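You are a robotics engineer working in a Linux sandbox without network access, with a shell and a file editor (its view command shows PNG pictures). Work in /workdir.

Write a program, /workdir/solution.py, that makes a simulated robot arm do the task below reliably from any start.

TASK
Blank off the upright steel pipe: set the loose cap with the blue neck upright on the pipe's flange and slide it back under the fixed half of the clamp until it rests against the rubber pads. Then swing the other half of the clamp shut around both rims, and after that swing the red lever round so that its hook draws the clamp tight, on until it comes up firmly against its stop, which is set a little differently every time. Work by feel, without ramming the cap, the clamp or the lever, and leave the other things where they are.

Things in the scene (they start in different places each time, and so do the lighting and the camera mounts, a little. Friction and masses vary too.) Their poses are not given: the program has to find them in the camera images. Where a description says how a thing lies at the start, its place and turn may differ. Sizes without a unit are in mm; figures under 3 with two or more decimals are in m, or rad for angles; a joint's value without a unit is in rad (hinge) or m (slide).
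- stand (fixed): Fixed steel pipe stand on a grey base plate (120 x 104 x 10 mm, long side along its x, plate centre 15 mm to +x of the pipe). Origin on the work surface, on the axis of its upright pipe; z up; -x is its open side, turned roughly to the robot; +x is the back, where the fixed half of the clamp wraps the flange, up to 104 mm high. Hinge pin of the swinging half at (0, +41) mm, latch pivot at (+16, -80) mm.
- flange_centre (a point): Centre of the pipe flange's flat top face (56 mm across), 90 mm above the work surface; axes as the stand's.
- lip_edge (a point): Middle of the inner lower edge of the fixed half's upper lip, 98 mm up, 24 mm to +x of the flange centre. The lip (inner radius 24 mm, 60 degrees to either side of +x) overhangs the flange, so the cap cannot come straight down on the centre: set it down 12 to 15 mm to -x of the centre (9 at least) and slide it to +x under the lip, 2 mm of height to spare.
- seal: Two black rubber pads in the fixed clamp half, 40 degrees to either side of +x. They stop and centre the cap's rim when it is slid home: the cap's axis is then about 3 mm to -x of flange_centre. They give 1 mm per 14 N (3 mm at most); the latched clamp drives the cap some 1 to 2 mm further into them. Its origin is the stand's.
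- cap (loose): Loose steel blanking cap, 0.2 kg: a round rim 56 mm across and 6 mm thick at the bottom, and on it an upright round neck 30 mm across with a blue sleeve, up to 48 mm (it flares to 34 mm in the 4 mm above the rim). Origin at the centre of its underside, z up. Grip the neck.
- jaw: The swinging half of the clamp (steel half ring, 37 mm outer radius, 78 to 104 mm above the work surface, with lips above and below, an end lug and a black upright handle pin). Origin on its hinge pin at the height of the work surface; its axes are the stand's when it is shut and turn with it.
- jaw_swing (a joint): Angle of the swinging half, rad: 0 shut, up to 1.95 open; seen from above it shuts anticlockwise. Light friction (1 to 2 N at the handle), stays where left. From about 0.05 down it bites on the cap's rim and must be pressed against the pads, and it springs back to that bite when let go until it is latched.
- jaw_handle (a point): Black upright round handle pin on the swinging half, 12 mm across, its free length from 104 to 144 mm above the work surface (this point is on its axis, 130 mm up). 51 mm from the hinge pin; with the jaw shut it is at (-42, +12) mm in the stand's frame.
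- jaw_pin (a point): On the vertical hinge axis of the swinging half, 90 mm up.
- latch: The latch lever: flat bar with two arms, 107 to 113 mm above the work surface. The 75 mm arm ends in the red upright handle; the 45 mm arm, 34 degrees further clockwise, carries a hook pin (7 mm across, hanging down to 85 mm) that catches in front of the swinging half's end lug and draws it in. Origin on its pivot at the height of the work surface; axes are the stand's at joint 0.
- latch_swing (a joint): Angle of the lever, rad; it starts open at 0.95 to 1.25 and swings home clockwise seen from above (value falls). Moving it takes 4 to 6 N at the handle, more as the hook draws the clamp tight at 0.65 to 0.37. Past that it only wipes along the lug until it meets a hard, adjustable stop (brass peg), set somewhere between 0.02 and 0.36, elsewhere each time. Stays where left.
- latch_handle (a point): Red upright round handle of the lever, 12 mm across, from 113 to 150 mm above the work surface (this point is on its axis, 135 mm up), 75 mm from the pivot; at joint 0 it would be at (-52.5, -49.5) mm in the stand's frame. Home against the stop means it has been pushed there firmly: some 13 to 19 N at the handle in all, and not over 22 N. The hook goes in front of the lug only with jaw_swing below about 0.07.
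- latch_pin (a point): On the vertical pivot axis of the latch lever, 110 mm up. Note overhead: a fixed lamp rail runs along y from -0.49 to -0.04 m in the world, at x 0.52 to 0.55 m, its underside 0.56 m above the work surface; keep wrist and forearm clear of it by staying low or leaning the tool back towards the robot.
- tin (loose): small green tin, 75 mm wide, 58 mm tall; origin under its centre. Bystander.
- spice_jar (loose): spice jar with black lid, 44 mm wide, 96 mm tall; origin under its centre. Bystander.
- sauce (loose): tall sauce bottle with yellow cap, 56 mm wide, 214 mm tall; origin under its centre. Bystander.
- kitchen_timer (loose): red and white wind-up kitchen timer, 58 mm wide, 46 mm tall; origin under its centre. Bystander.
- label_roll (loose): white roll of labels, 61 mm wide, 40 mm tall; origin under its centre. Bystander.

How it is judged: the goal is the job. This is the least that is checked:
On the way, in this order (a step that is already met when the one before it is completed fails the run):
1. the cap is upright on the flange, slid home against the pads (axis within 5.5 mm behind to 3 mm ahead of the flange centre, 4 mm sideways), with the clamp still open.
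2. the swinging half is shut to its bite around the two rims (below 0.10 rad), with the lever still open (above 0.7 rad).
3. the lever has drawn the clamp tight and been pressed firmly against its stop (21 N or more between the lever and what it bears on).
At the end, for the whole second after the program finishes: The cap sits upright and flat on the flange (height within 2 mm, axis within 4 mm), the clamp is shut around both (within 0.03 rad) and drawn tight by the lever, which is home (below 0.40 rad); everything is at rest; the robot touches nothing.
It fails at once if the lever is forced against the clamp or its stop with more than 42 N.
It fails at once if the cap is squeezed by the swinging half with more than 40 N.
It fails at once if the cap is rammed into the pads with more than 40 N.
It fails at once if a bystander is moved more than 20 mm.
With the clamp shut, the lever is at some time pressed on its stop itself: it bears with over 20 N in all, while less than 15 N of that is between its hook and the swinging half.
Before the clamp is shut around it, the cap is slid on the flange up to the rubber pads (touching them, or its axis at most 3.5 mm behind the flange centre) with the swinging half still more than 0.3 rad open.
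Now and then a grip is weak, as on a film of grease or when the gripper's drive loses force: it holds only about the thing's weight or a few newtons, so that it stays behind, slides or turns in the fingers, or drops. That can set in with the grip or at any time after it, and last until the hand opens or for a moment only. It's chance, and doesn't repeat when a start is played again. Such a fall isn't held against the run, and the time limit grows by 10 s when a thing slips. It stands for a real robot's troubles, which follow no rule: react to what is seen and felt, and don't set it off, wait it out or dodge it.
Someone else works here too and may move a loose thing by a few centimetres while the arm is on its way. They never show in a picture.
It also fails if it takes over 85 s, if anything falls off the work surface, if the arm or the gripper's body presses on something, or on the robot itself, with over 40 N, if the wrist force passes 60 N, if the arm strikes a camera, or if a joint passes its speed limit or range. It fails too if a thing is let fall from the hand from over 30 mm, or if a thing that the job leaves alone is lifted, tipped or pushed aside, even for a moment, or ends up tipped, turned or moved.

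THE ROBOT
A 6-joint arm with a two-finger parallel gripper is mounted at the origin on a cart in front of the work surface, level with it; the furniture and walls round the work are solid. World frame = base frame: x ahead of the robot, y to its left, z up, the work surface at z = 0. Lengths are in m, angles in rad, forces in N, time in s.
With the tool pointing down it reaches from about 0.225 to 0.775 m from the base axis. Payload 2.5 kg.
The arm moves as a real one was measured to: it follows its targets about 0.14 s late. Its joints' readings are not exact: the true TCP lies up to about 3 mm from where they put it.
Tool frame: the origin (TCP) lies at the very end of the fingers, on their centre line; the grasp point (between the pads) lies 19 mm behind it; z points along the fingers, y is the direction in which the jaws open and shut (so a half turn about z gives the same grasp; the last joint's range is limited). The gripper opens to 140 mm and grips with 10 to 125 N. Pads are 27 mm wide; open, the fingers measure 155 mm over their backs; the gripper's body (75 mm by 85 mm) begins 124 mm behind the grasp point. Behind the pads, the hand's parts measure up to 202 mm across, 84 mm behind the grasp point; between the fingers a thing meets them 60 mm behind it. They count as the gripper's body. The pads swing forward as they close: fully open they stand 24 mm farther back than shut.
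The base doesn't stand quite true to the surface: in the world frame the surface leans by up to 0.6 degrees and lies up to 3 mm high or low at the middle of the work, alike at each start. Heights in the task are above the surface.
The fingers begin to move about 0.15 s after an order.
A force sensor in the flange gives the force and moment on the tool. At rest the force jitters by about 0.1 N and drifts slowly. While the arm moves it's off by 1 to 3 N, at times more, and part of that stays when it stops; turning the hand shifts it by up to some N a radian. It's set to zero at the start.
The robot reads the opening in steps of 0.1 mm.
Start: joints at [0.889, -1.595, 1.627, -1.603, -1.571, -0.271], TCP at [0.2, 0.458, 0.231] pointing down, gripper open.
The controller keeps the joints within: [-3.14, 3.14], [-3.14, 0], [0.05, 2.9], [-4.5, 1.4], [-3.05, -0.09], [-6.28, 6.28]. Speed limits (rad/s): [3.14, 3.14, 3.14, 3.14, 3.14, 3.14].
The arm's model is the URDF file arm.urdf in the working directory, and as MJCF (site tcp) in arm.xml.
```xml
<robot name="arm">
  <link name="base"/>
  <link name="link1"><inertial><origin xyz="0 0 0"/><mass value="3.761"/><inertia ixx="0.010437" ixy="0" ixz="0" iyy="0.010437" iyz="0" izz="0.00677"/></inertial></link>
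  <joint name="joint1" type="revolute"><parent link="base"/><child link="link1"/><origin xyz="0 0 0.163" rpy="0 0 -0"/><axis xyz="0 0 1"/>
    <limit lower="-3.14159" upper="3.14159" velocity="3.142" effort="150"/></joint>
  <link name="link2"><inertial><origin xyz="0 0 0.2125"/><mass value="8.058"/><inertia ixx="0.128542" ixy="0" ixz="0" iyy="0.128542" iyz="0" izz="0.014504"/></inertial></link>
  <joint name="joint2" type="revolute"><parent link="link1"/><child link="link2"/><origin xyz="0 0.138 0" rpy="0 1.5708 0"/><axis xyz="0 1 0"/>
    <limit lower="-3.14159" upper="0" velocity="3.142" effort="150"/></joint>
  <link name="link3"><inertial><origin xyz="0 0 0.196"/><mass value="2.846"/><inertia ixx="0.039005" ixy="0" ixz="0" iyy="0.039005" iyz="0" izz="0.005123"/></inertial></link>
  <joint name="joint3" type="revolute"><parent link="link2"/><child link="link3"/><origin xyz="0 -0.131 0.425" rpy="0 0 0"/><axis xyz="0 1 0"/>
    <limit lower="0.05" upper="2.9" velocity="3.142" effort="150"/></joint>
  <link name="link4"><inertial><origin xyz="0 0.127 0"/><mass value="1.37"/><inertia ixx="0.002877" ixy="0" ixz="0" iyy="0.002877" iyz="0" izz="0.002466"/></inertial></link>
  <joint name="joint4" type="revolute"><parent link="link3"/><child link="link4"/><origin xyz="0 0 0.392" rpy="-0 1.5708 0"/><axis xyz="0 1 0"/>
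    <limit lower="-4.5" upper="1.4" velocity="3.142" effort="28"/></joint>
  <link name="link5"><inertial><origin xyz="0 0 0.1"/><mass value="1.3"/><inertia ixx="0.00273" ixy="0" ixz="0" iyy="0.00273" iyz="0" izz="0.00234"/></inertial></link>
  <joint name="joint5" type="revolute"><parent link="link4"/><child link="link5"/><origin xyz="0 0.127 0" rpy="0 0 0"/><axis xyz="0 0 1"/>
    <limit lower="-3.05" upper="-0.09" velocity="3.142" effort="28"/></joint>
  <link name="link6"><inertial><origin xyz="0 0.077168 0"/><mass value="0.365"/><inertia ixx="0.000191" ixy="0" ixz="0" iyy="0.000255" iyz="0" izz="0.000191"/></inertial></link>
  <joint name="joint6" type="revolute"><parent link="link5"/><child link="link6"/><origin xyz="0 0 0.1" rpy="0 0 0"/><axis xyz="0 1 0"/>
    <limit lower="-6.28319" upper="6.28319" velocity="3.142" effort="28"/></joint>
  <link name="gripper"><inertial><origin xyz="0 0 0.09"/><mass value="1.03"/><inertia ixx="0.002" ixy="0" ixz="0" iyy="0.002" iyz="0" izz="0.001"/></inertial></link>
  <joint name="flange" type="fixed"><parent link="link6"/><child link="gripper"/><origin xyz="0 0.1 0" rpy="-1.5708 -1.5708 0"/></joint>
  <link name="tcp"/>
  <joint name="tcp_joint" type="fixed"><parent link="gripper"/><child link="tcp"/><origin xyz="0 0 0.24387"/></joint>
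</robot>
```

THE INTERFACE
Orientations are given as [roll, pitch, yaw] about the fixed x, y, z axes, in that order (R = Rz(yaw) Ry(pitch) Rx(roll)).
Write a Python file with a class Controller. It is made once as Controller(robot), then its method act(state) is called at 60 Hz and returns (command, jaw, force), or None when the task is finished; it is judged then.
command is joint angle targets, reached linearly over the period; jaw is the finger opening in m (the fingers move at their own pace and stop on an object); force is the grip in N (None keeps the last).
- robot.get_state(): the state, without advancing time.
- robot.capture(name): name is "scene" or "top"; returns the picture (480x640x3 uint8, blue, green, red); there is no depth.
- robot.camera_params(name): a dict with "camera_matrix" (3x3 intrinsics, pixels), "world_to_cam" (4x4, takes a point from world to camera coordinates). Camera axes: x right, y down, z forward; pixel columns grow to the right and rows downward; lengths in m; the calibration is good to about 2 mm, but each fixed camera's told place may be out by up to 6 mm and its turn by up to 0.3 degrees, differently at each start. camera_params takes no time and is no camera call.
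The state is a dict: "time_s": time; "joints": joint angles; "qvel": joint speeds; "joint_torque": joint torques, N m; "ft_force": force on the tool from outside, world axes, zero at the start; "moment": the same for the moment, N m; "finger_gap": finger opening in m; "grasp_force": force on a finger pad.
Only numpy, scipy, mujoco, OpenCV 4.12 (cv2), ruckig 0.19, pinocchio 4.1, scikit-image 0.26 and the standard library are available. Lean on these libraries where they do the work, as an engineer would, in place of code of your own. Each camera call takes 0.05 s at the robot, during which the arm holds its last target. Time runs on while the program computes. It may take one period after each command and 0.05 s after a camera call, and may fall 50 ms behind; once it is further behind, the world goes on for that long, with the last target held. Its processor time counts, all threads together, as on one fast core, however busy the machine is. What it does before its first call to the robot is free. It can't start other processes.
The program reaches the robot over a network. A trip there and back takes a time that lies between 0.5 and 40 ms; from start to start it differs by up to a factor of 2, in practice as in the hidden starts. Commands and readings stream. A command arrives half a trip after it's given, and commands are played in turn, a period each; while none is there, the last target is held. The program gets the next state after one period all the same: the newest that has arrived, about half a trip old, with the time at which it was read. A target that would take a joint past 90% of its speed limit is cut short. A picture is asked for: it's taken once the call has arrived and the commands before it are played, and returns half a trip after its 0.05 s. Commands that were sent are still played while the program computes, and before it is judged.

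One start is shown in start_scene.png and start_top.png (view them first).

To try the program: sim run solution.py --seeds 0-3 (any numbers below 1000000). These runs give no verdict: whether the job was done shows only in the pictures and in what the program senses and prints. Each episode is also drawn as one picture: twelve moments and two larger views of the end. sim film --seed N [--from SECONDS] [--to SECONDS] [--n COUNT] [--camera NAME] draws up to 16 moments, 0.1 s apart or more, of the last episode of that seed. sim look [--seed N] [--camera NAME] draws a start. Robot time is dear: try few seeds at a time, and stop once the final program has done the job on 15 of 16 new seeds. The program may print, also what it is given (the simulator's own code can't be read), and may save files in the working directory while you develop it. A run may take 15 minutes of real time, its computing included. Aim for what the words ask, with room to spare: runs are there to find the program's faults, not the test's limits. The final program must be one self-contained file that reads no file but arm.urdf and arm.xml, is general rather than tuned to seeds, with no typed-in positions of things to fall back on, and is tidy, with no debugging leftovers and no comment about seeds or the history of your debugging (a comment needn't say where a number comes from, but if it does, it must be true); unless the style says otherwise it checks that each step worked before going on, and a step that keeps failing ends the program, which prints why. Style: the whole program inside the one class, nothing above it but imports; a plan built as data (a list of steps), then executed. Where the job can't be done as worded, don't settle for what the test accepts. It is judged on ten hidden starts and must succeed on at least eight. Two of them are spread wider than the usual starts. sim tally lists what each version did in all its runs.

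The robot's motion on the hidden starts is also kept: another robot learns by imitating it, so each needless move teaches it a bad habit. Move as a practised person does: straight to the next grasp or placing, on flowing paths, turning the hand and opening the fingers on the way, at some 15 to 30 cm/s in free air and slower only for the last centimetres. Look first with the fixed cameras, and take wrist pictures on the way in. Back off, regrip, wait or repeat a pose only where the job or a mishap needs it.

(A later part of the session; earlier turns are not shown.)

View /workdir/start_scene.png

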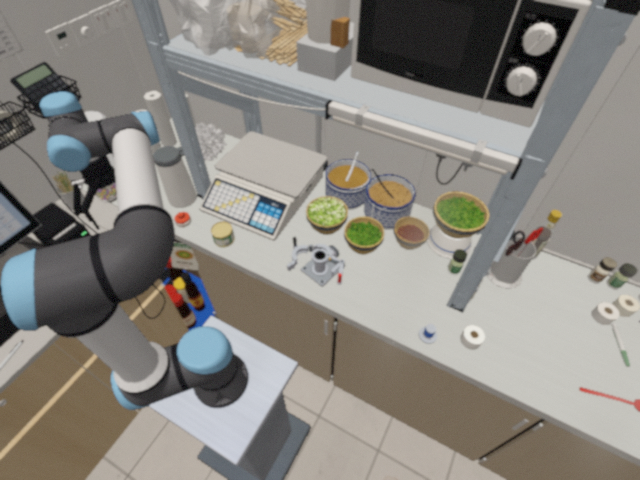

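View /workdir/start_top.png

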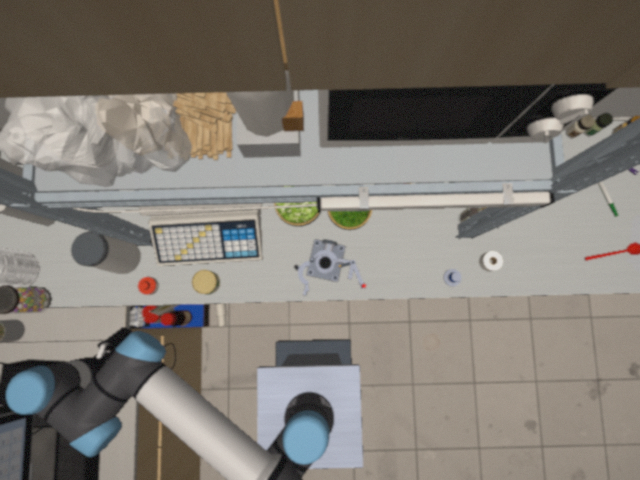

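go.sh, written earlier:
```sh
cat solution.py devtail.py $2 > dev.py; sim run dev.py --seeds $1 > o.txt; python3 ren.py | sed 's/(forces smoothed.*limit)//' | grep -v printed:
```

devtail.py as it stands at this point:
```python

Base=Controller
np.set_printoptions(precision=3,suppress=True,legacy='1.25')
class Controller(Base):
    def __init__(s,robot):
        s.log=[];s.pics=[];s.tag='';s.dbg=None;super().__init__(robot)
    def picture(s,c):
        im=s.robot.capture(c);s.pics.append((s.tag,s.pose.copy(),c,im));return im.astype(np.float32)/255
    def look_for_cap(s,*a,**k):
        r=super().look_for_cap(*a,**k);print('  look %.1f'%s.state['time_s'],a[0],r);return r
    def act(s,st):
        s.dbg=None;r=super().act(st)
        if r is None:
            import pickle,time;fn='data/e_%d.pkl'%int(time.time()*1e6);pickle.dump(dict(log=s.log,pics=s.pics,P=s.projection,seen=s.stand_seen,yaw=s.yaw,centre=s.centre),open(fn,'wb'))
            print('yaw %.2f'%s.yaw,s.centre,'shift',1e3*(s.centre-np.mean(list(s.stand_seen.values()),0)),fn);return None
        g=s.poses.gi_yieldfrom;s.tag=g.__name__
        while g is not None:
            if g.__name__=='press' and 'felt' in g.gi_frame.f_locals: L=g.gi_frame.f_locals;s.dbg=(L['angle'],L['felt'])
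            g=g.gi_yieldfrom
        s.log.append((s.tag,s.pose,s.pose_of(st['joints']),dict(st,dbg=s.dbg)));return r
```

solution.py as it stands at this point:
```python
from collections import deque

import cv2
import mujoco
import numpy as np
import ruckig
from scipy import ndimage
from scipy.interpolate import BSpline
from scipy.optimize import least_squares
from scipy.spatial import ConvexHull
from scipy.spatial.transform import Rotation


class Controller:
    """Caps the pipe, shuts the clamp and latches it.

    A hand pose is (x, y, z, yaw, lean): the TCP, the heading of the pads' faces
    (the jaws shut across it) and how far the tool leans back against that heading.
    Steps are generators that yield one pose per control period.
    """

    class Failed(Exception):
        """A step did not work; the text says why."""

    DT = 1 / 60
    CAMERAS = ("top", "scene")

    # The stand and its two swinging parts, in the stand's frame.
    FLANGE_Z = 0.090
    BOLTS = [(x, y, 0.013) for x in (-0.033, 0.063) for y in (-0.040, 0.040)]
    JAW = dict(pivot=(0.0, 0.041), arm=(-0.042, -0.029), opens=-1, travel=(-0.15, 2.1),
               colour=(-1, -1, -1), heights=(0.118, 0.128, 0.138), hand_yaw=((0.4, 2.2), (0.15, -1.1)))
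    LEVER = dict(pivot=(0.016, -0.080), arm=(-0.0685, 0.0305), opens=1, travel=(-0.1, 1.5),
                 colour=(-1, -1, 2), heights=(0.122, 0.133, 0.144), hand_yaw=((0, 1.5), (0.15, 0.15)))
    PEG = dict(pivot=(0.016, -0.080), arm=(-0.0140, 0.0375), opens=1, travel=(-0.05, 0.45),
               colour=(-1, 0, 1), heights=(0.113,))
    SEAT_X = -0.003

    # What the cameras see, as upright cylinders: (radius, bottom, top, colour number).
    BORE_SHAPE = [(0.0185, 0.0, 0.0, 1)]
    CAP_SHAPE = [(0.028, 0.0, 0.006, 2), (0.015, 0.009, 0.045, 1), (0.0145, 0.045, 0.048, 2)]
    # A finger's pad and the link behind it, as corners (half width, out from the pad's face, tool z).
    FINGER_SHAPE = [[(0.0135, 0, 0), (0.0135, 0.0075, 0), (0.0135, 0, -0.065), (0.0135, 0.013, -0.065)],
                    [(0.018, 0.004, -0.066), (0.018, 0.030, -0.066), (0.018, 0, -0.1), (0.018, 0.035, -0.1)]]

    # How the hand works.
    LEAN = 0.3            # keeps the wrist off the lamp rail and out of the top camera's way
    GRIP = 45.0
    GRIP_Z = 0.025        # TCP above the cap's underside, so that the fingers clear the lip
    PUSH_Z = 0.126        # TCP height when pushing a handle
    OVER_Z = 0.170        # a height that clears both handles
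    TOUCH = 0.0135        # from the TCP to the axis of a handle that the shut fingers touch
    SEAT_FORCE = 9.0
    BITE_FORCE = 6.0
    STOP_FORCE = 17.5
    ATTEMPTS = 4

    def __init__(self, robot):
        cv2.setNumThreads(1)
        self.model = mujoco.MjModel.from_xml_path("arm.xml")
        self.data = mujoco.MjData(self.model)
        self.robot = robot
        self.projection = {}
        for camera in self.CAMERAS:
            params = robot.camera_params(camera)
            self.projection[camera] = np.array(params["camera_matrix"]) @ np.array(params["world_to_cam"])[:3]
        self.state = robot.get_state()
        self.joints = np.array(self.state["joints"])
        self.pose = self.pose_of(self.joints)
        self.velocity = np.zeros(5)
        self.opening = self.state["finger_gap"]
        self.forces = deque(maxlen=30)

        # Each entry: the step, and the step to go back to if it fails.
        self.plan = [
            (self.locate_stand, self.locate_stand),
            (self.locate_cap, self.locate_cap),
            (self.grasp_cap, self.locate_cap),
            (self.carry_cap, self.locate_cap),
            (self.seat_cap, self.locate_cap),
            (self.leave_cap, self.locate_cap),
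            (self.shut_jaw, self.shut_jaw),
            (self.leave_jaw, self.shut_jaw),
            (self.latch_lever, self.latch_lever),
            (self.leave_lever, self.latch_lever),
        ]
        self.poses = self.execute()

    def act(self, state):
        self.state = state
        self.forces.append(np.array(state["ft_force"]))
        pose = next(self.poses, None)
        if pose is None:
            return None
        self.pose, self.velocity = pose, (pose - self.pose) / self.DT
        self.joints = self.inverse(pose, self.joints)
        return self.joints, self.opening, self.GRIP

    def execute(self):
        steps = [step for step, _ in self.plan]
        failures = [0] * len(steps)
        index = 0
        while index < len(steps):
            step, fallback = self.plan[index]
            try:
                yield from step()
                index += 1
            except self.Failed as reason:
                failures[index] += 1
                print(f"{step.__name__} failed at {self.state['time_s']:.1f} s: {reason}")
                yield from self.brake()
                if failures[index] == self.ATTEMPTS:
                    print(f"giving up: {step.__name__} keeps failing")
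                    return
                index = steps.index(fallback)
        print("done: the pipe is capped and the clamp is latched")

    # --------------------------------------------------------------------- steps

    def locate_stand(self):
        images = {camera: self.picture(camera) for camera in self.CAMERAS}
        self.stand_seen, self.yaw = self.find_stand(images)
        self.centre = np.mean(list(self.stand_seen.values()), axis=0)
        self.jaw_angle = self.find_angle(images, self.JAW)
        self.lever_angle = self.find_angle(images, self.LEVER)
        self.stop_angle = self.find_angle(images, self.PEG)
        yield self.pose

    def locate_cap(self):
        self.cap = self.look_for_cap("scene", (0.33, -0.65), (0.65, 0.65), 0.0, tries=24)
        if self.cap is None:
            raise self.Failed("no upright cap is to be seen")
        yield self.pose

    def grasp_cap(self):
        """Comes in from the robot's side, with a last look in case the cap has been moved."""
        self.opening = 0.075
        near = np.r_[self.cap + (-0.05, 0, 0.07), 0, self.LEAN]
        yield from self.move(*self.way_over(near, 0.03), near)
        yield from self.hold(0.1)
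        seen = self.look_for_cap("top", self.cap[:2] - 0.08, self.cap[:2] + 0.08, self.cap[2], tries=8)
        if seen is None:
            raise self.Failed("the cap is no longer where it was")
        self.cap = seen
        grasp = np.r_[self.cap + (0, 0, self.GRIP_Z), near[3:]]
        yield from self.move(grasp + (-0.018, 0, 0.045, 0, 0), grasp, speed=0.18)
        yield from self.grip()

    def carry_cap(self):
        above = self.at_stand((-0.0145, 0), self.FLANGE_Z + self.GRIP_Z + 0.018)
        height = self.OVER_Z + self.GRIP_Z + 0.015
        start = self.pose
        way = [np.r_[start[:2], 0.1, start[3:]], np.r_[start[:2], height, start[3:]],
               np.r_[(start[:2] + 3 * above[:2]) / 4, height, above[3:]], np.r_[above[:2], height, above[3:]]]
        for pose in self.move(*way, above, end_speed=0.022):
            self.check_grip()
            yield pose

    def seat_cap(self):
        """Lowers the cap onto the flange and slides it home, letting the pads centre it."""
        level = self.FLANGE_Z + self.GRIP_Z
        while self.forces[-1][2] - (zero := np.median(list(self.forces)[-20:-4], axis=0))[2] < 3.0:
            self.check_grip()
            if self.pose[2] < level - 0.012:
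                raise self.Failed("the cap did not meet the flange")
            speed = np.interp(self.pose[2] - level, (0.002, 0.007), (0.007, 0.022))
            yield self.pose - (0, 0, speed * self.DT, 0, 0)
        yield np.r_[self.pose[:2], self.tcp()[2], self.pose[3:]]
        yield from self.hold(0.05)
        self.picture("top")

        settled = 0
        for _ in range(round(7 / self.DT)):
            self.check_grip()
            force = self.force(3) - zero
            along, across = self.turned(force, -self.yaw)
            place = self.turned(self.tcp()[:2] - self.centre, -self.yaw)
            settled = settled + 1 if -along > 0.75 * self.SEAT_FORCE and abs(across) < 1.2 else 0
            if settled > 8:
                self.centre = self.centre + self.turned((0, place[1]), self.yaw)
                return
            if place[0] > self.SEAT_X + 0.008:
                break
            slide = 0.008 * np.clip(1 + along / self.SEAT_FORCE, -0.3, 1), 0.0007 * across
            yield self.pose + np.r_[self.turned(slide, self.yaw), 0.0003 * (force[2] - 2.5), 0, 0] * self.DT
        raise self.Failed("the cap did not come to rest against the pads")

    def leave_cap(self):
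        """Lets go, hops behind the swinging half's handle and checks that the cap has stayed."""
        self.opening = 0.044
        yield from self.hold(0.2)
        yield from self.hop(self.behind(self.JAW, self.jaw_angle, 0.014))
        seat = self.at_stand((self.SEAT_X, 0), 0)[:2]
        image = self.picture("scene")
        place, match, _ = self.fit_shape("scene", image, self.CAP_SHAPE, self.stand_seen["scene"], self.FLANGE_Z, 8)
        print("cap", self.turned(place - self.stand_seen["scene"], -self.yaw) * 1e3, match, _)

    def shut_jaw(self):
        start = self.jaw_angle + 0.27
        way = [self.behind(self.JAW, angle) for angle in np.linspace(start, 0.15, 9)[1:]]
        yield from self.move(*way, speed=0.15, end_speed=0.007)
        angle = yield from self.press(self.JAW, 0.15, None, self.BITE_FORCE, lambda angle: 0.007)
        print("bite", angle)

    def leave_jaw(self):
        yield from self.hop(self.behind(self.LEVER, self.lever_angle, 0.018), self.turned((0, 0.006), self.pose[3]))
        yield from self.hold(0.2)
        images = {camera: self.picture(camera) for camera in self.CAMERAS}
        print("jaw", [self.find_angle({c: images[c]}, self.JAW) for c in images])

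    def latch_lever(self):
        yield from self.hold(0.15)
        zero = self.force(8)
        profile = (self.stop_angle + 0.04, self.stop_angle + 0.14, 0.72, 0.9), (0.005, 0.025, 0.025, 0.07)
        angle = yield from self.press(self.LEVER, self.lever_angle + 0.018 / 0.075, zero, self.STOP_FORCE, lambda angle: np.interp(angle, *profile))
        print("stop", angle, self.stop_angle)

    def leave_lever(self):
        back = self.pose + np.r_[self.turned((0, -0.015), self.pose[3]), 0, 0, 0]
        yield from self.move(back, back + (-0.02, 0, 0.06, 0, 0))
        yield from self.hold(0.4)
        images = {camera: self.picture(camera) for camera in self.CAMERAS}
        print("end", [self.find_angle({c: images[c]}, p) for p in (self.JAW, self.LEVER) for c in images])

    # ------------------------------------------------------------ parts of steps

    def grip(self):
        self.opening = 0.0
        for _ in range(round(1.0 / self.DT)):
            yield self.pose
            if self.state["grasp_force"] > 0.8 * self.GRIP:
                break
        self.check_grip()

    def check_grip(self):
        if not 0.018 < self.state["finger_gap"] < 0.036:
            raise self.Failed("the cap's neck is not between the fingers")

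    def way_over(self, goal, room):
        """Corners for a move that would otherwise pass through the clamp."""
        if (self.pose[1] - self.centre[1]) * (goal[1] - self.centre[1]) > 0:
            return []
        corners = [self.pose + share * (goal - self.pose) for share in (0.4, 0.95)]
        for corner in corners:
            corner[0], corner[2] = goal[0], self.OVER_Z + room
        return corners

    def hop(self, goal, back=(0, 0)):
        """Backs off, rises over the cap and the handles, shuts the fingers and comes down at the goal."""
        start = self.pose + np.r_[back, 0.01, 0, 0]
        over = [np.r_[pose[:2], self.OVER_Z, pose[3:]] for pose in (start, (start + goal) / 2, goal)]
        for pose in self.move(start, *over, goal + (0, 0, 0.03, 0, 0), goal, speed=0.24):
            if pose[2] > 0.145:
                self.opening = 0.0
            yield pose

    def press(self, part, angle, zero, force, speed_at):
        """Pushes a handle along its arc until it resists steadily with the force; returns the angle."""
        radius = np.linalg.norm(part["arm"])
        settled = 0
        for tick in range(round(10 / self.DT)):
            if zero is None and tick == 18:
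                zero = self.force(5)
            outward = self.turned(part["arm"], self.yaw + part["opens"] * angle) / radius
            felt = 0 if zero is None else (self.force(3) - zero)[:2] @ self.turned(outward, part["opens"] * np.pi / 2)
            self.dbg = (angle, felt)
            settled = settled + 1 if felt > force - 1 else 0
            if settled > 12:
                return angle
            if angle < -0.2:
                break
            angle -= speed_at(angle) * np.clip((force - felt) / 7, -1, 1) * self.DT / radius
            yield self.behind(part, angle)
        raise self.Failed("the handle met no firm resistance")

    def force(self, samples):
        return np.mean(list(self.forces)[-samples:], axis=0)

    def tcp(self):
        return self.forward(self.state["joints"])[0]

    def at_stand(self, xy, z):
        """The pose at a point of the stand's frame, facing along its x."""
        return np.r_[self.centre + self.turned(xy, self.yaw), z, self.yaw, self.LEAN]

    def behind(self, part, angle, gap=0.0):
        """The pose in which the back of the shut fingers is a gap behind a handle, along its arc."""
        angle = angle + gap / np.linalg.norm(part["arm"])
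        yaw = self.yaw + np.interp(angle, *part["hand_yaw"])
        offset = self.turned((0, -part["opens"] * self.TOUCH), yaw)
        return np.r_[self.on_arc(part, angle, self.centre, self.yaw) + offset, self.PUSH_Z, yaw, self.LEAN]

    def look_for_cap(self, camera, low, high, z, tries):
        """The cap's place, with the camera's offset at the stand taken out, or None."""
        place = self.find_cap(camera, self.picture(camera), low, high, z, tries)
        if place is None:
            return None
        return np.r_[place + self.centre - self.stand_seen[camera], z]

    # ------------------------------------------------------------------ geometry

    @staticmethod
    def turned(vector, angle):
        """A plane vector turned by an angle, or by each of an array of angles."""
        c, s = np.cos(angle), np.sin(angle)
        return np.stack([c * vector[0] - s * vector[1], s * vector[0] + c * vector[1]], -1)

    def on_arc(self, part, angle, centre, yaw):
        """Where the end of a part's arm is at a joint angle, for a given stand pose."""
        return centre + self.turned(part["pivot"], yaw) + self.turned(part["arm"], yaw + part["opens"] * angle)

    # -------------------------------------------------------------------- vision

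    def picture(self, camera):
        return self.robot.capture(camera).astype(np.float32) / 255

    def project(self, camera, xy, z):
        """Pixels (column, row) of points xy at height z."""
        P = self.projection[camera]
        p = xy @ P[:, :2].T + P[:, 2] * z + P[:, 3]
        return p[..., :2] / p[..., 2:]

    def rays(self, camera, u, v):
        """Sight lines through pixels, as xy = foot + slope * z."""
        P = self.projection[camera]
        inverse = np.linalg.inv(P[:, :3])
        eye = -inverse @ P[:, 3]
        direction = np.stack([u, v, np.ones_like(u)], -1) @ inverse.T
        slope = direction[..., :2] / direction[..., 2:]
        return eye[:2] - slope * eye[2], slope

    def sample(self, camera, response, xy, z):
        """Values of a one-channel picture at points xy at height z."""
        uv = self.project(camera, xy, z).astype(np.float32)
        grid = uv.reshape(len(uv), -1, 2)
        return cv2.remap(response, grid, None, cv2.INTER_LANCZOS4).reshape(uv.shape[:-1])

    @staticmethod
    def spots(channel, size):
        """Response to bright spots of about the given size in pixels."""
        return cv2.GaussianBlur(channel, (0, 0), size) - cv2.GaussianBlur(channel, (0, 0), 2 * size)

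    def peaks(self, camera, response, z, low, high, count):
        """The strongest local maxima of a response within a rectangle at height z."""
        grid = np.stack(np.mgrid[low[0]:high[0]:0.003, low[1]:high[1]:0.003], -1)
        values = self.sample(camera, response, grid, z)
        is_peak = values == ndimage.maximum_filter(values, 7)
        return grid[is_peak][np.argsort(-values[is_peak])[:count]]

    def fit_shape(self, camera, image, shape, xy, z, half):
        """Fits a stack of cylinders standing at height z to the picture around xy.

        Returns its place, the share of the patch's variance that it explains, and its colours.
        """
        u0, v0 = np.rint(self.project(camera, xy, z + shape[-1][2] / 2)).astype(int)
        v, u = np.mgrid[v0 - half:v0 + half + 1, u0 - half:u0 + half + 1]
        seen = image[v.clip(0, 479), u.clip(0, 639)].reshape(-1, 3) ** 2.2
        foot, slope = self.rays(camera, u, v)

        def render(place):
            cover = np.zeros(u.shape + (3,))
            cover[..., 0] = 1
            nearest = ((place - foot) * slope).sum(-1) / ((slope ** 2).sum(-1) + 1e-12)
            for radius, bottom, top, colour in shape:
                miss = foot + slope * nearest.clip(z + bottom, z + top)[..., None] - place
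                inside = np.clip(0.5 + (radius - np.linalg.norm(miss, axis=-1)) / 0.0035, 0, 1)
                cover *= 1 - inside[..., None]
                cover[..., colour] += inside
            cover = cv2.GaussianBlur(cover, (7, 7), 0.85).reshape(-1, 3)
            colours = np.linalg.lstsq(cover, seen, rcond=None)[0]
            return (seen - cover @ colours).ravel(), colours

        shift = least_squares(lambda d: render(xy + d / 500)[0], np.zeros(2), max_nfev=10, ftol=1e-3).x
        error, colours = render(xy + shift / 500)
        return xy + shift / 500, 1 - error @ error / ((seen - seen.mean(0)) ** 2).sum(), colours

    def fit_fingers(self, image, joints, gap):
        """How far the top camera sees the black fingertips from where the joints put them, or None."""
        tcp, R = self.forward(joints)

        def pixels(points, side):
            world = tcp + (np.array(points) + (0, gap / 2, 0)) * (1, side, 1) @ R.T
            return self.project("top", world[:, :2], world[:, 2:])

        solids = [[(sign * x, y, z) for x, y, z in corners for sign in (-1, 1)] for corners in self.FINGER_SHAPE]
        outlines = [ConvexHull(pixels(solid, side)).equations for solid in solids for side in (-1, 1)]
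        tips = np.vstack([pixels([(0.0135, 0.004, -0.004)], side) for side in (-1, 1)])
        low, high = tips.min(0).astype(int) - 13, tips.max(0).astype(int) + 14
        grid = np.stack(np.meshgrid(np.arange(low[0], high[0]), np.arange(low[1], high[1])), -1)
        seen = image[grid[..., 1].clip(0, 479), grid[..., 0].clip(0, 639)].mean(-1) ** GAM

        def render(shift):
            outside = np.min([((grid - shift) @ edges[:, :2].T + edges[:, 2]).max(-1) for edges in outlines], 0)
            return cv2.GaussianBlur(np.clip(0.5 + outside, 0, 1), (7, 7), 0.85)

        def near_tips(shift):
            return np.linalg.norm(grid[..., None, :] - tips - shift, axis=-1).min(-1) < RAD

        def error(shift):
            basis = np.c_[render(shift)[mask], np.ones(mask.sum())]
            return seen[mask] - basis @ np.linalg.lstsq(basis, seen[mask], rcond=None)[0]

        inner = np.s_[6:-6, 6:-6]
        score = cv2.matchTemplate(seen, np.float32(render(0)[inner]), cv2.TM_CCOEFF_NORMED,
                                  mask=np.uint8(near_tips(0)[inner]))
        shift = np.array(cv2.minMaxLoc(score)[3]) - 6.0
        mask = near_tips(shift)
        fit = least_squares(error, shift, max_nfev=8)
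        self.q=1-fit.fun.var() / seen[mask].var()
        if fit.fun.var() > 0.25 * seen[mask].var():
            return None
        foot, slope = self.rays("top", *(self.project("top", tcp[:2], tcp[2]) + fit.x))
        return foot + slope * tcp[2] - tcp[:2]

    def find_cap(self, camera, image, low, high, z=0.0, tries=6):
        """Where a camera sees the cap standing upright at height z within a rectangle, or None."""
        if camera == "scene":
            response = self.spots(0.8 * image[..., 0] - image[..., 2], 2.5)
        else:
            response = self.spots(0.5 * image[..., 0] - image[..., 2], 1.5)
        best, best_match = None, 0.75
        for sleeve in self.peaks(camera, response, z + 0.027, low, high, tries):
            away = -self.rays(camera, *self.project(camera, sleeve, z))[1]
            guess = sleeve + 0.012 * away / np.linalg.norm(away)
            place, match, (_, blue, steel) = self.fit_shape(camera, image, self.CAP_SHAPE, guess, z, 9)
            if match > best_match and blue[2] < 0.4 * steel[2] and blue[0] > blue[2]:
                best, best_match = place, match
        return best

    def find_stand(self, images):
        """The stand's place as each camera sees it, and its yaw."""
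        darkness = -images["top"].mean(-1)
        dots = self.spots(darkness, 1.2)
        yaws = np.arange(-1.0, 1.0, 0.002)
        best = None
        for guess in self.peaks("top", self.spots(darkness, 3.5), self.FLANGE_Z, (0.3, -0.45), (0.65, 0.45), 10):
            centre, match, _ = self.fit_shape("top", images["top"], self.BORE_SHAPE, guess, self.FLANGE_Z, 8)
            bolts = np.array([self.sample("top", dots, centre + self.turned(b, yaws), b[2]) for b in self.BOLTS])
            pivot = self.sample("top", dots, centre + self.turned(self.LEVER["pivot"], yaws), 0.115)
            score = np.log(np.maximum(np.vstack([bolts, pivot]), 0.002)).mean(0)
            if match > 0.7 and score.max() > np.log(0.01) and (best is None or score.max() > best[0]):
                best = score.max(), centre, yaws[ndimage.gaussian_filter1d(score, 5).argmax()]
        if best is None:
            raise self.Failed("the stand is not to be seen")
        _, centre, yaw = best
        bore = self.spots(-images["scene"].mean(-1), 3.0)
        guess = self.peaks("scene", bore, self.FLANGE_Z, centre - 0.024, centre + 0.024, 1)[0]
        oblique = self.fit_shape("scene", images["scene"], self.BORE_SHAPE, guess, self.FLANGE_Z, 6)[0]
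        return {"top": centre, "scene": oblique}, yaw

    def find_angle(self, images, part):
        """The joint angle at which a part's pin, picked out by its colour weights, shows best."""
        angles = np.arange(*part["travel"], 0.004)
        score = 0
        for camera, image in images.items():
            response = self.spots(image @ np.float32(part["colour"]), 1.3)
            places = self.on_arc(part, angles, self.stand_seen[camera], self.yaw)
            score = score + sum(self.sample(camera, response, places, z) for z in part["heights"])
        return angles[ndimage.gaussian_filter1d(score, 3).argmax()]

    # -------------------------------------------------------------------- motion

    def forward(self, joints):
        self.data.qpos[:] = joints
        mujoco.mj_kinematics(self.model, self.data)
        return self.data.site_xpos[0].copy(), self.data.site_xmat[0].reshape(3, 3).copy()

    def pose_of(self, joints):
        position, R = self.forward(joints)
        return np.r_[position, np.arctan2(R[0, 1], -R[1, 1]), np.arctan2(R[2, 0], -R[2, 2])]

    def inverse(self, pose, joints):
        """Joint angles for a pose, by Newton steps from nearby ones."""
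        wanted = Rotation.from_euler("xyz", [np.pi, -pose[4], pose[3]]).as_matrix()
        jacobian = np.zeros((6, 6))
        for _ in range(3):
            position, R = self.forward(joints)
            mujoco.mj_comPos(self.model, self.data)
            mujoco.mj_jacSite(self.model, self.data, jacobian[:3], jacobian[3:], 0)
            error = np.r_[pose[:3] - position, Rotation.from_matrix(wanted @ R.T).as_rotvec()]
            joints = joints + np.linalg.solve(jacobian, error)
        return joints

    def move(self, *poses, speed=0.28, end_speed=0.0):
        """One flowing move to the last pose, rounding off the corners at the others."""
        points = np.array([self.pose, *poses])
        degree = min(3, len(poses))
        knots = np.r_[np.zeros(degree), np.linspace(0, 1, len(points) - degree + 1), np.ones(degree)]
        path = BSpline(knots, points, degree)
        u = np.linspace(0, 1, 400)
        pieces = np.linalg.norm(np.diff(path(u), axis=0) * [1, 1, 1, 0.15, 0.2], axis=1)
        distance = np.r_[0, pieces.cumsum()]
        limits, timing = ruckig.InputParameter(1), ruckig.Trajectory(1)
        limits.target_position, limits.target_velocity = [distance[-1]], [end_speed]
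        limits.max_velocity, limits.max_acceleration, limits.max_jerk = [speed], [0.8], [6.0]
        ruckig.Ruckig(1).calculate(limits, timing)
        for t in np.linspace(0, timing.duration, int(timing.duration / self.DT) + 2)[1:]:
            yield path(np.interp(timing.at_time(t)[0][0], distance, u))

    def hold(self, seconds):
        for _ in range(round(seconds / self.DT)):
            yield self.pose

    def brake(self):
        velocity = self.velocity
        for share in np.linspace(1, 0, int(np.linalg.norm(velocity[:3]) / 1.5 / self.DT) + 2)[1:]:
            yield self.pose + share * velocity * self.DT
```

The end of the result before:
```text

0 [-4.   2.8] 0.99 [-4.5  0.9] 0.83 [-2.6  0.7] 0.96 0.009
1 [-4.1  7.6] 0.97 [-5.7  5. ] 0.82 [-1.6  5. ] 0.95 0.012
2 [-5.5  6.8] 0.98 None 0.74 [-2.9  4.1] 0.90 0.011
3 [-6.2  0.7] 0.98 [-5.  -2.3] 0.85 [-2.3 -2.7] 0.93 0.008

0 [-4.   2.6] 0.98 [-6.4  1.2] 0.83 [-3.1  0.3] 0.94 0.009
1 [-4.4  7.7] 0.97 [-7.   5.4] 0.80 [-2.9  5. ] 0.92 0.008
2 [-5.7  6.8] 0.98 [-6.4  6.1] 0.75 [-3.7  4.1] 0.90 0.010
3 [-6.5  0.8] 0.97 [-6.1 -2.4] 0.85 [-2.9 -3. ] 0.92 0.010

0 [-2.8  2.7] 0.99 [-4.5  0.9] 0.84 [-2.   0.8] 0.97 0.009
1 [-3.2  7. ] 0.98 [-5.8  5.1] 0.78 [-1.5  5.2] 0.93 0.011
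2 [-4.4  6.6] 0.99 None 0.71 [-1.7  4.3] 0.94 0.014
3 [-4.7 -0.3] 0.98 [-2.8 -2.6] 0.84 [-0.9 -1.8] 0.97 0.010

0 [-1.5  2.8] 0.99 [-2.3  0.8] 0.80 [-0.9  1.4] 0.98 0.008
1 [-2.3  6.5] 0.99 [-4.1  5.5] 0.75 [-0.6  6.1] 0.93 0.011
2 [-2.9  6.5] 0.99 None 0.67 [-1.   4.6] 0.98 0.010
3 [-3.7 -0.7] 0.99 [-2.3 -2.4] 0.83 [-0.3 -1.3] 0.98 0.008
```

```bash
cd /workdir; cat > mid.txt <<'E'
        # Each entry: a step, and its remedy should it fail. A remedy returns the step to go on from.
        self.plan = [
            (self.locate_stand, self.look_again),
            (self.locate_cap, self.clear_view),
            (self.grasp_cap, self.let_go),
            (self.carry_cap, self.let_go),
            (self.lower_cap, self.let_go),
            (self.slide_cap, self.regrip_on_flange),
            (self.leave_cap, self.regrip_on_flange),
            (self.shut_jaw, self.return_to_jaw),
            (self.leave_jaw, self.return_to_jaw),
            (self.latch_lever, self.return_to_lever),
            (self.leave_lever, self.return_to_lever),
        ]
        self.poses = self.execute()

    def act(self, state):
        self.state = state
        self.forces.append(np.array(state["ft_force"]))
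        pose = next(self.poses, None)
        if pose is None:
            return None
        self.pose, self.velocity = pose, (pose - self.pose) / self.DT
        self.joints = self.inverse(pose, self.joints)
        return self.joints, self.opening, self.GRIP

    def execute(self):
        steps = [step for step, _ in self.plan]
        failures = [0] * len(steps)
        index = 0
        while index < len(steps):
            step, remedy = self.plan[index]
            try:
                yield from step()
                index += 1
                continue
            except self.Failed as reason:
                print(f"{step.__name__} failed at {self.state['time_s']:.1f} s: {reason}")
            failures[index] += 1
            try:
                yield from self.brake()
                if failures[index] == self.ATTEMPTS:
                    raise self.Failed(f"{step.__name__} keeps failing")
                index = steps.index((yield from remedy()))
            except self.Failed as reason:
                print(f"giving up: {reason}")
                return
        print("done: the pipe is capped and the clamp is latched")

    # --------------------------------------------------------------------- steps

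    def locate_stand(self):
        images = {camera: self.picture(camera) for camera in self.CAMERAS}
        self.stand_seen, self.yaw = self.find_stand(images)
        self.centre = np.mean(list(self.stand_seen.values()), axis=0)
        self.jaw_angle = self.find_angle(self.JAW, **images)
        self.lever_angle = self.find_angle(self.LEVER, **images)
        self.stop_angle = self.find_angle(self.PEG, top=images["top"])
        yield self.pose

    def locate_cap(self):
        for camera in ("scene", "top"):
            place = self.find_cap(camera, self.picture(camera), *self.SEARCH_AREA, tries=24)
            if place is not None:
                self.cap = place + self.centre - self.stand_seen[camera]
                yield self.pose
                return
        raise self.Failed("no upright cap is to be seen on the work surface")

    def grasp_cap(self):
        """Comes in from the robot's side. A last look finds the fingers, and the cap if it was moved."""
        yaw = self.free_heading()
        self.opening = 0.060
        near = np.r_[self.cap + self.turned((-0.055, 0), yaw), 0.07, yaw, self.LEAN]
        yield from self.watchful(self.move(*self.way_over(near), near))
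        yield from self.hold(0.15)

        image = self.picture("top")
        seen = self.cap - self.centre + self.stand_seen["top"]
        if np.linalg.norm(self.cap - self.centre) > 0.18:
            found = self.find_cap("top", image, seen - 0.07, seen + 0.07, tries=8)
            seen = seen if found is None else found
        offset = self.fit_fingers(image, self.opening)
        if offset is not None:
            self.centre = self.stand_seen["top"] - offset
        self.cap = seen + self.centre - self.stand_seen["top"]

        grasp = np.r_[self.cap + self.turned((self.GRIP_X, 0), yaw), self.GRIP_Z, near[3:]]
        corner = np.r_[self.cap + self.turned((-0.04, 0), yaw), self.GRIP_Z + 0.004, near[3:]]
        yield from self.watchful(self.move(corner, grasp, speed=0.16))
        yield from self.grip()

    def carry_cap(self):
        """Lifts the cap over the handles and brings it down to just above the flange's open side."""
        start = self.pose
        above = self.holding_at(self.SET_DOWN_X, 0.018)
        height = self.OVER_Z + self.GRIP_Z + 0.01
        towards = (above[:2] - start[:2]) / np.linalg.norm(above[:2] - start[:2])
        room = max(np.linalg.norm(above[:2] - start[:2]) - 0.25, 0)
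        way = [np.r_[start[:2], 0.1, start[3:]],
               np.r_[start[:2] + 0.6 * room * towards, height, start[3:]],
               np.r_[above[:2] - 0.07 * towards, height, above[3:]],
               np.r_[above[:2], height, above[3:]]]
        for pose in self.watchful(self.move(*way, above, end_speed=0.022)):
            self.check_grip()
            yield pose

    def lower_cap(self):
        """Sets the cap down by feel, then sees how far it is off the stand's centre line."""
        level = self.FLANGE_Z + self.GRIP_Z
        while self.force(1)[2] - self.recent_force()[2] < 3.5:
            self.check_grip()
            if self.pose[2] < level - 0.010:
                raise self.Failed("the cap did not meet the flange")
            speed = np.interp(self.pose[2] - level, (0.001, 0.006), (0.008, 0.022))
            yield self.pose - (0, 0, speed * self.DT, 0, 0)
        self.free_force = self.recent_force()
        yield np.r_[self.pose[:2], self.actual_pose()[2], self.pose[3:]]
        offset = self.fit_fingers(self.picture("top"), self.NECK)
        if offset is not None:
            aside = self.turned(self.stand_seen["top"] - offset - self.centre, -self.yaw)[1]
            self.centre = self.centre + self.turned((0, np.clip(aside, -0.007, 0.007)), self.yaw)

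    def slide_cap(self):
        """Slides the cap along the centre line, barely resting on the flange, until the pads push back."""
        settled = 0
        for _ in range(round(6 / self.DT)):
            self.check_grip()
            force = self.force(3) - self.free_force
            resistance = -self.turned(force, -self.yaw)[0]
            past_seat, aside = self.turned(self.pose - self.holding_at(self.SEAT_X), -self.yaw)
            settled = settled + 1 if resistance > 0.65 * self.SEAT_FORCE else 0
            if settled > 6:
                if past_seat < -0.004:
                    raise self.Failed("the cap is held up short of the pads")
                return
            if past_seat > 0.007:
                break
            slide = 0.009 * np.clip([1 - resistance / self.SEAT_FORCE, -aside / 0.001], -1, 1)
            yield self.pose + np.r_[self.turned(slide, self.yaw), 0.0003 * (force[2] - 2.5), 0, 0] * self.DT
        raise self.Failed("the pads were not felt")

    def leave_cap(self):
        """Lets go, hops behind the swinging half's handle and checks that the cap has stayed home."""
        yield from self.release()
        yield from self.hop(self.behind(self.JAW, self.jaw_angle, self.RUN_UP))
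        bore = self.stand_seen["scene"]
        place, match, _ = self.fit_shape("scene", self.picture("scene"), self.CAP_SHAPE, bore, self.FLANGE_Z, 8)
        along, aside = self.turned(place - bore, -self.yaw)
        if match > 0.6 and (along < self.SEAT_X - 0.0023 or abs(aside) > 0.003):
            raise self.Failed("the cap is not home against the pads")

    def shut_jaw(self):
        """Sweeps the swinging half round and presses it lightly on its bite."""
        slow_from = 0.14
        angles = np.linspace(self.jaw_angle + 0.25, slow_from, 9)[1:]
        yield from self.move(*(self.behind(self.JAW, angle) for angle in angles), speed=0.16, end_speed=0.008)
        angle = yield from self.press(self.JAW, slow_from, self.BITE_FORCE, ((0,), (0.008,)), zero_after=0.28)
        if angle > 0.10:
            raise self.Failed("the swinging half is held up before its bite")

    def leave_jaw(self):
        """Hops behind the lever's handle and checks that the hook will pass in front of the lug."""
        yield from self.hop(self.behind(self.LEVER, self.lever_angle, self.RUN_UP), back=0.010)
        if self.find_angle(self.JAW, top=self.picture("top")) > 0.08:
            raise self.Failed("the swinging half is not shut")

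    def latch_lever(self):
        """Pushes the lever home. The hand keeps its heading, as turning it would shift the force reading."""
        yield from self.hold(0.25)
        start = self.lever_angle + self.RUN_UP / np.linalg.norm(self.LEVER["arm"])
        speeds = (self.stop_angle + 0.03, self.stop_angle + 0.14, 0.74, 0.92), (0.006, 0.028, 0.028, 0.08)
        angle = yield from self.press(self.LEVER, start, self.STOP_FORCE, speeds)
        if angle > 0.40:
            raise self.Failed("the lever is held up before its stop")

    def leave_lever(self):
        clear = self.pose + np.r_[self.turned((0, -0.022), self.pose[3]), 0, 0, 0]
        yield from self.move(clear, clear + (-0.02, 0, 0.055, 0, 0), speed=0.2)
        yield from self.hold(0.1)
        image = self.picture("top")
        if self.find_angle(self.LEVER, top=image) > 0.42 or self.find_angle(self.JAW, top=image) > 0.06:
            raise self.Failed("the clamp is not latched")

    # ------------------------------------------------------------------ remedies

    def look_again(self):
        yield self.pose
        return self.locate_stand

    def clear_view(self):
        """Takes the arm out of the top camera's view and, if that was not enough, out of both."""
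        aside = np.r_[0.30, self.pose[1], self.OVER_Z + 0.04, 0, 0]
        if self.pose[0] > 0.31:
            yield from self.move(np.r_[self.pose[:2], aside[2], self.pose[3:]], aside)
        elif np.linalg.norm(self.pose - self.home) > 0.01:
            yield from self.move(self.home)
        yield from self.hold(0.15)
        bore = self.stand_seen["top"]
        if self.fit_shape("top", self.picture("top"), self.BORE_SHAPE, bore, self.FLANGE_Z, 8)[1] < 0.5:
            return (yield from self.regrip_on_flange())  # the cap has fallen on the flange and hides the bore
        return self.locate_cap

    def let_go(self):
        """Opens the hand, setting the cap down first if it is still held."""
        if self.holds_cap():
            while self.pose[2] > self.GRIP_Z + 0.001 and self.force(1)[2] - self.recent_force()[2] < 3.5:
                yield self.pose - (0, 0, 0.022 * self.DT, 0, 0)
            yield self.actual_pose()
        yield from self.release()
        return self.locate_cap

    def regrip_on_flange(self):
        goal = self.holding_at(self.SEAT_X - 0.003)
        yield from self.release()
        if np.linalg.norm((goal - self.pose)[:2]) > 0.02:
            yield from self.hop(goal, opening=self.opening)
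        else:
            yield from self.watchful(self.move(goal, speed=0.04))
        yield from self.hold(0.15)
        self.free_force = self.force(5) - (0, 0, self.CAP_WEIGHT)
        try:
            yield from self.grip()
        except self.Failed:
            return (yield from self.let_go())
        return self.slide_cap

    def return_to_jaw(self):
        self.jaw_angle = 0.3
        yield from self.hop(self.behind(self.JAW, self.jaw_angle, self.RUN_UP))
        return self.shut_jaw

    def return_to_lever(self):
        yield from self.hop(self.behind(self.LEVER, self.lever_angle, self.RUN_UP), back=-0.010)
        if self.find_angle(self.JAW, top=self.picture("top")) > 0.06:
            return (yield from self.return_to_jaw())
        return self.latch_lever

    # ------------------------------------------------------------ parts of steps

    def grip(self):
        self.opening = 0.0
        for _ in range(round(0.7 / self.DT)):
            yield self.pose
            if self.state["grasp_force"] > 0.8 * self.GRIP:
                break
        self.check_grip()

    def release(self):
        self.opening = self.NECK + 0.014
        yield from self.hold(0.2)

    def holds_cap(self):
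        return self.opening == 0 and 0.6 * self.NECK < self.state["finger_gap"] < 1.2 * self.NECK

    def check_grip(self):
        if not self.holds_cap():
            raise self.Failed("the cap's neck is not between the fingers")

    def hop(self, goal, back=0.0, opening=0.0):
        """Backs off sideways, rises over cap and handles, sets the fingers and comes down at the goal."""
        start = self.pose + np.r_[self.turned((0, back), self.pose[3]), 0.003, 0, 0]
        over = [np.r_[pose[:2], self.OVER_Z, pose[3:]] for pose in np.linspace(start, goal, 5)]
        over[0][2] = over[-1][2] = self.OVER_Z - 0.003
        for pose in self.watchful(self.move(start, *over, goal + (0, 0, 0.02, 0, 0), goal, speed=0.24)):
            if pose[2] > self.FLANGE_Z + 0.055:
                self.opening = opening
            yield pose

    def press(self, part, angle, force, speeds, zero_after=0.0):
        """Pushes a handle along its arc until it resists steadily with the force, and returns the angle.

        speeds is a table of speed against angle; the force reading is zeroed zero_after seconds in.
        """
        radius = np.linalg.norm(part["arm"])
        speed, settled = np.linalg.norm(self.velocity[:2]), 0
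        for tick in range(round(10 / self.DT)):
            if tick * self.DT <= zero_after:
                zero = self.force(6)
            backwards = self.turned(part["arm"], self.yaw + part["opens"] * (angle + np.pi / 2)) / radius
            felt = (self.force(3) - zero)[:2] @ backwards
            settled = settled + 1 if felt > force - 1.2 else 0
            if settled > 12:
                return angle
            if angle < -0.2:
                break
            wanted = np.interp(angle, *speeds) * np.clip((force - felt) / min(force, 9), -1, 1)
            speed = min(wanted, speed + 0.5 * self.DT)
            angle -= speed * self.DT / radius
            yield self.behind(part, angle)
        raise self.Failed("the handle met no firm resistance")

    def watchful(self, poses):
        """Passes a free move on, and springs back if the hand runs into something."""
        for tick, pose in enumerate(poses):
            if tick > 40 and np.linalg.norm(self.force(2) - self.recent_force()) > 12:
                yield from np.linspace(self.pose, self.actual_pose() - 0.03 * self.velocity, 4)[1:]
                yield from self.hold(0.4)
                raise self.Failed("the hand ran into something")
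            yield pose

    def force(self, samples):
        return np.mean(list(self.forces)[-samples:], axis=0)

    def recent_force(self):
        """The reading of a moment ago, against which a new contact stands out."""
        return np.median(list(self.forces)[-22:-5], axis=0)

    # ------------------------------------------------------------------ geometry

    def holding_at(self, x, lift=0.0):
        """The pose that holds the cap on the flange, at x along the stand."""
        xy = self.centre + self.turned((x + self.GRIP_X, 0), self.yaw)
        return np.r_[xy, self.FLANGE_Z + self.GRIP_Z + lift, self.yaw, self.LEAN]

    def behind(self, part, angle, gap=0.0):
        """The pose in which the back of the shut fingers is a gap behind a handle, along its arc."""
        angle = angle + gap / np.linalg.norm(part["arm"])
        yaw = self.yaw + np.interp(angle, *part["hand_yaw"])
        offset = self.turned((0, -part["opens"] * self.TOUCH), yaw)
        return np.r_[self.on_arc(part, angle, self.centre, self.yaw) + offset, self.PUSH_Z, yaw, self.LEAN]

    def way_over(self, goal):
        """Corners that take a move over the clamp, or none if the straight way stays clear of it."""
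        line = np.linspace(self.pose, goal, 30)
        close = line[np.linalg.norm(line[:, :2] - self.centre, axis=1) < 0.24]
        if len(close) == 0 or np.linalg.norm((goal - self.pose)[:2]) < 0.07:
            return []
        return [np.r_[pose[:2], self.OVER_Z + 0.015, pose[3:]] for pose in np.linspace(close[0], close[-1], 4)]

    def free_heading(self):
        """The straightest heading in which the hand reaches the cap without touching the clamp."""
        parts = [self.centre + self.turned((0.03, 0), np.arange(6))]
        for part, angle in ((self.JAW, self.jaw_angle), (self.LUG, self.jaw_angle), (self.LEVER, self.lever_angle)):
            pivot = self.centre + self.turned(part["pivot"], self.yaw)
            parts.append(np.linspace(pivot, self.on_arc(part, angle, self.centre, self.yaw), 6))
        for yaw in sorted(np.linspace(-1.5, 1.5, 21), key=abs):
            x, y = self.turned((np.vstack(parts) - self.cap).T, -yaw).T
            if not np.any((-0.12 < x) & (x < 0.018) & (np.abs(y) < 0.08)):
                return yaw
        raise self.Failed("the cap lies too close under the clamp to be gripped")

E
python3 - <<'E'
s=open('solution.py').read()
a=s.index('        # Each entry');b=s.index('    @staticmethod\n    def turned')
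s=s[:a]+open('mid.txt').read()+s[b:]
def R(x,y):
    global s
    assert x in s,x
    s=s.replace(x,y)
R('self.pose = self.pose_of(self.joints)','self.pose = self.home = self.pose_of(self.joints)')
R('def find_angle(self, images, part):','def find_angle(self, part, **images):')
R('image, joints, gap):','image, gap):');R('tcp, R = self.forward(joints)','tcp, R = self.forward(self.joints)\n        pad = (0, gap / 2, -0.024 * (gap / 0.14) ** 2)');R('+ (0, gap / 2, 0))','+ pad)')
R('** GAM','** 2.2');R('< RAD','< 4.5');R("        self.q=1-fit.fun.var() / seen[mask].var()\n","");R('> 0.25 * seen','> 0.45 * seen')
R('None, 0.75','None, 0.82')
R('    SEAT_X = -0.003\n','''    LUG = dict(pivot=(0.0, 0.041), arm=(-0.010, -0.100), opens=-1)
    SET_DOWN_X = -0.0135
    SEAT_X = -0.003
    NECK = 0.030
    CAP_WEIGHT = 2.0
''')
R('    GRIP_Z =',"    GRIP_X = 0.002        # TCP ahead of the cap's axis, which centres the leaning pads on the neck\n    GRIP_Z =")
R('    SEAT_FORCE =','    RUN_UP = 0.016        # how far behind a handle the fingers come down\n    SEAT_FORCE =')
R('"scene")\n\n    # The stand','"scene")\n    SEARCH_AREA = (0.33, -0.65), (0.65, 0.65)\n\n    # The stand')
R('(0.3, -0.45), (0.65, 0.45), 10)','*self.SEARCH_AREA, 20)')
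R('    def inverse(','    def actual_pose(self):\n        return self.pose_of(self.state["joints"])\n\n    def inverse(')
open('solution.py','w').write(s)
s=open('devtail.py').read()
a=s.index('    def look_for_cap');b=s.index('    def act')
s=s[:a]+'''    def note(s,*a): s.notes=getattr(s,'notes','')+' '.join(map(str,a))+' | '
    def find_cap(s,*a,**k):
        r=super().find_cap(*a,**k);s.note(a[0],r);return r
    def fit_fingers(s,*a):
        r=super().fit_fingers(*a);s.note('fing',None if r is None else (1e3*s.turned(s.stand_seen['top']-r-s.centre,-s.yaw)).round(1));return r
    def fit_shape(s,*a):
        r=super().fit_shape(*a)
        if a[2] is s.CAP_SHAPE and a[4]>0: s.note('CAP',(1e3*s.turned(r[0]-a[3],-s.yaw)).round(1),'%.2f'%r[1])
        return r
    def find_angle(s,p,**k):
        r=super().find_angle(p,**k);s.note('J' if p is s.JAW else 'L' if p is s.LEVER else 'P','%.3f'%r);return r
    def leave_cap(s):
        e=s.pose-s.holding_at(s.SEAT_X);s.note('\\n seat %.1f z %.1f'%(1e3*s.turned(e,-s.yaw)[0],1e3*e[2]));yield from super().leave_cap()
    def press(s,*a,**k):
        r=yield from super().press(*a,**k);s.note('press %.3f'%r);return r
'''+s[b:]
s=s.replace("            print('yaw","            w=[(l[0],l[3]['time_s']) for l in s.log if l[0] in('carry_cap','lower_cap','slide_cap') and l[3]['grasp_force']<33];print(s.notes,'WEAK %s %s'%(w[0],w[-1]) if w else '')\n            print('yaw")
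open('devtail.py','w').write(s)
E
sed -i 's/grep -v printed:/grep -v -e printed: -e drawn/' go.sh; sh go.sh 1-8
```

```text
seed 1: ran (24.47 s, 0.2 s of it while the program computed)
  peaks : {'wrist_N': 16.59, 'joint_speed': 0.61}
    carry_cap failed at 3.9 s: the cap's neck is not between the fingers
    done: the pipe is capped and the clamp is latched
    J 1.646 | L 1.124 | P 0.098 | scene [0.416 0.305] | top [0.41 0.31] | fing [ 0.2 -3.8] | scene [0.415 0.303] | top [0.41  0.309] | fing [-0.5  0.5] | fing [ 3.9 -2. ] | 
     seat 1.7 z 0.9 | CAP [-4.1  1.4] 0.79 | press -0.004 | J 0.034 | press 0.041 | L 0.108 | J 0.014 |  WEAK ('carry_cap', 3.6583) ('carry_cap', 3.9083)
    yaw 0.22 [ 0.477 -0.024] shift [ 0.863 -5.247] data/e_1799215667359084.pkl
seed 2: ran (21.15 s, 0.13 s of it while the program computed)
  peaks : {'wrist_N': 18.1, 'joint_speed': 0.6}; upsets: ['cap was moved 19 mm at 1.4 s']
    done: the pipe is capped and the clamp is latched
    J 1.786 | L 1.084 | P 0.246 | scene [0.402 0.374] | top [0.427 0.361] | fing [ 0.6 -4.6] | fing [ 2.  -1.1] | 
     seat 1.4 z 0.8 | CAP [-4.2 -0.1] 0.78 | press 0.012 | J 0.022 | press 0.166 | L 0.236 | J 0.014 |  
    yaw -0.20 [ 0.471 -0.011] shift [-0.526 -5.683] data/e_1799215657511809.pkl
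seed 3: ran (24.12 s, 0.23 s of it while the program computed)
  peaks : {'wrist_N': 17.12, 'joint_speed': 0.61}; upsets: ['cap was moved 25 mm at 1.0 s']
    carry_cap failed at 3.9 s: the cap's neck is not between the fingers
    done: the pipe is capped and the clamp is latched
    J 1.558 | L 1.104 | P 0.266 | scene [0.428 0.354] | top [0.417 0.373] | fing [1.7 3.2] | scene [0.415 0.372] | top [0.416 0.369] | fing [-0.8  0.5] | fing [ 1.6 -1.9] | 
     seat 1.2 z 0.9 | CAP [-3.4  0.8] 0.80 | press -0.016 | J 0.038 | press 0.210 | L 0.284 | J 0.014 |  WEAK ('carry_cap', 3.6167) ('carry_cap', 3.85)
    yaw 0.04 [ 0.471 -0.086] shift [0.791 1.762] data/e_1799215667811297.pkl
seed 4: ran (20.41 s, 0.07 s of it while the program computed)
  peaks : {'wrist_N': 18.81, 'joint_speed': 0.59}
    done: the pipe is capped and the clamp is latched
    J 1.498 | L 1.108 | P 0.322 | scene [0.416 0.378] | top [0.42  0.382] | fing [3.8 0.3] | fing [ 4.8 -2.9] | 
     seat 3.8 z 6.0 | CAP [-3.4  0. ] 0.75 | press 0.001 | J 0.030 | press 0.268 | L 0.332 | J 0.002 |  WEAK ('carry_cap', 3.8167) ('carry_cap', 3.8667)
    yaw -0.22 [ 0.471 -0.039] shift [ 3.193 -3.371] data/e_1799215652392043.pkl
seed 5: ran (22.81 s, 0.16 s of it while the program computed)
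  peaks : {'wrist_N': 17.22, 'joint_speed': 0.61}
    done: the pipe is capped and the clamp is latched
    J 1.738 | L 1.032 | P 0.302 | scene [ 0.403 -0.388] | top [ 0.402 -0.387] | fing [ 2.3 -3.8] | fing [1.7 3.2] | 
     seat 1.5 z -0.2 | CAP [-3.5  0.6] 0.81 | press -0.024 | J 0.054 | press 0.258 | L 0.308 | J 0.022 |  
    yaw -0.11 [ 0.47  -0.069] shift [ 2.233 -0.86 ] data/e_1799215681601870.pkl
seed 6: ran (22.8 s, 0.25 s of it while the program computed)
  peaks : {'wrist_N': 18.28, 'joint_speed': 0.6}
    done: the pipe is capped and the clamp is latched
    J 1.502 | L 0.988 | P 0.302 | scene [ 0.445 -0.34 ] | top [ 0.438 -0.347] | fing [-3.1 -4.8] | fing [ 2.6 -0.5] | 
     seat 2.7 z -0.5 | CAP [-3.8  0.3] 0.81 | press 0.006 | J 0.026 | press 0.229 | L 0.296 | J 0.014 |  
    yaw -0.06 [0.474 0.   ] shift [-3.44  -5.053] data/e_1799215686572083.pkl
seed 7: ran (20.54 s, 0.22 s of it while the program computed)
  peaks : {'wrist_N': 18.78, 'joint_speed': 0.6}
    done: the pipe is capped and the clamp is latched
    J 1.514 | L 1.084 | P 0.314 | scene [0.406 0.27 ] | top [0.405 0.268] | fing [3.5 2.2] | fing [ 0.5 -2.9] | 
     seat 0.8 z 0.9 | CAP [-3.9  0.4] 0.77 | press 0.015 | J 0.026 | press 0.239 | L 0.320 | J 0.018 |  
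    yaw -0.13 [ 0.465 -0.023] shift [ 3.337 -1.184] data/e_1799215692160824.pkl
seed 8: ran (23.39 s, 0.17 s of it while the program computed)
  peaks : {'wrist_N': 17.49, 'joint_speed': 0.58}; upsets: ['cap was moved 16 mm at 3.6 s']
    done: the pipe is capped and the clamp is latched
    J 1.294 | L 1.072 | P 0.126 | scene [ 0.416 -0.388] | top [ 0.42  -0.373] | fing [-1.4  3. ] | fing [1.9 0.5] | 
     seat 1.9 z -0.5 | CAP [-3.3  0.9] 0.83 | press -0.002 | J 0.042 | press 0.073 | L 0.136 | J 0.018 |  
    yaw 0.14 [0.473 0.048] shift [-1.912  3.28 ] data/e_1799215696242043.pkl
8 run
```

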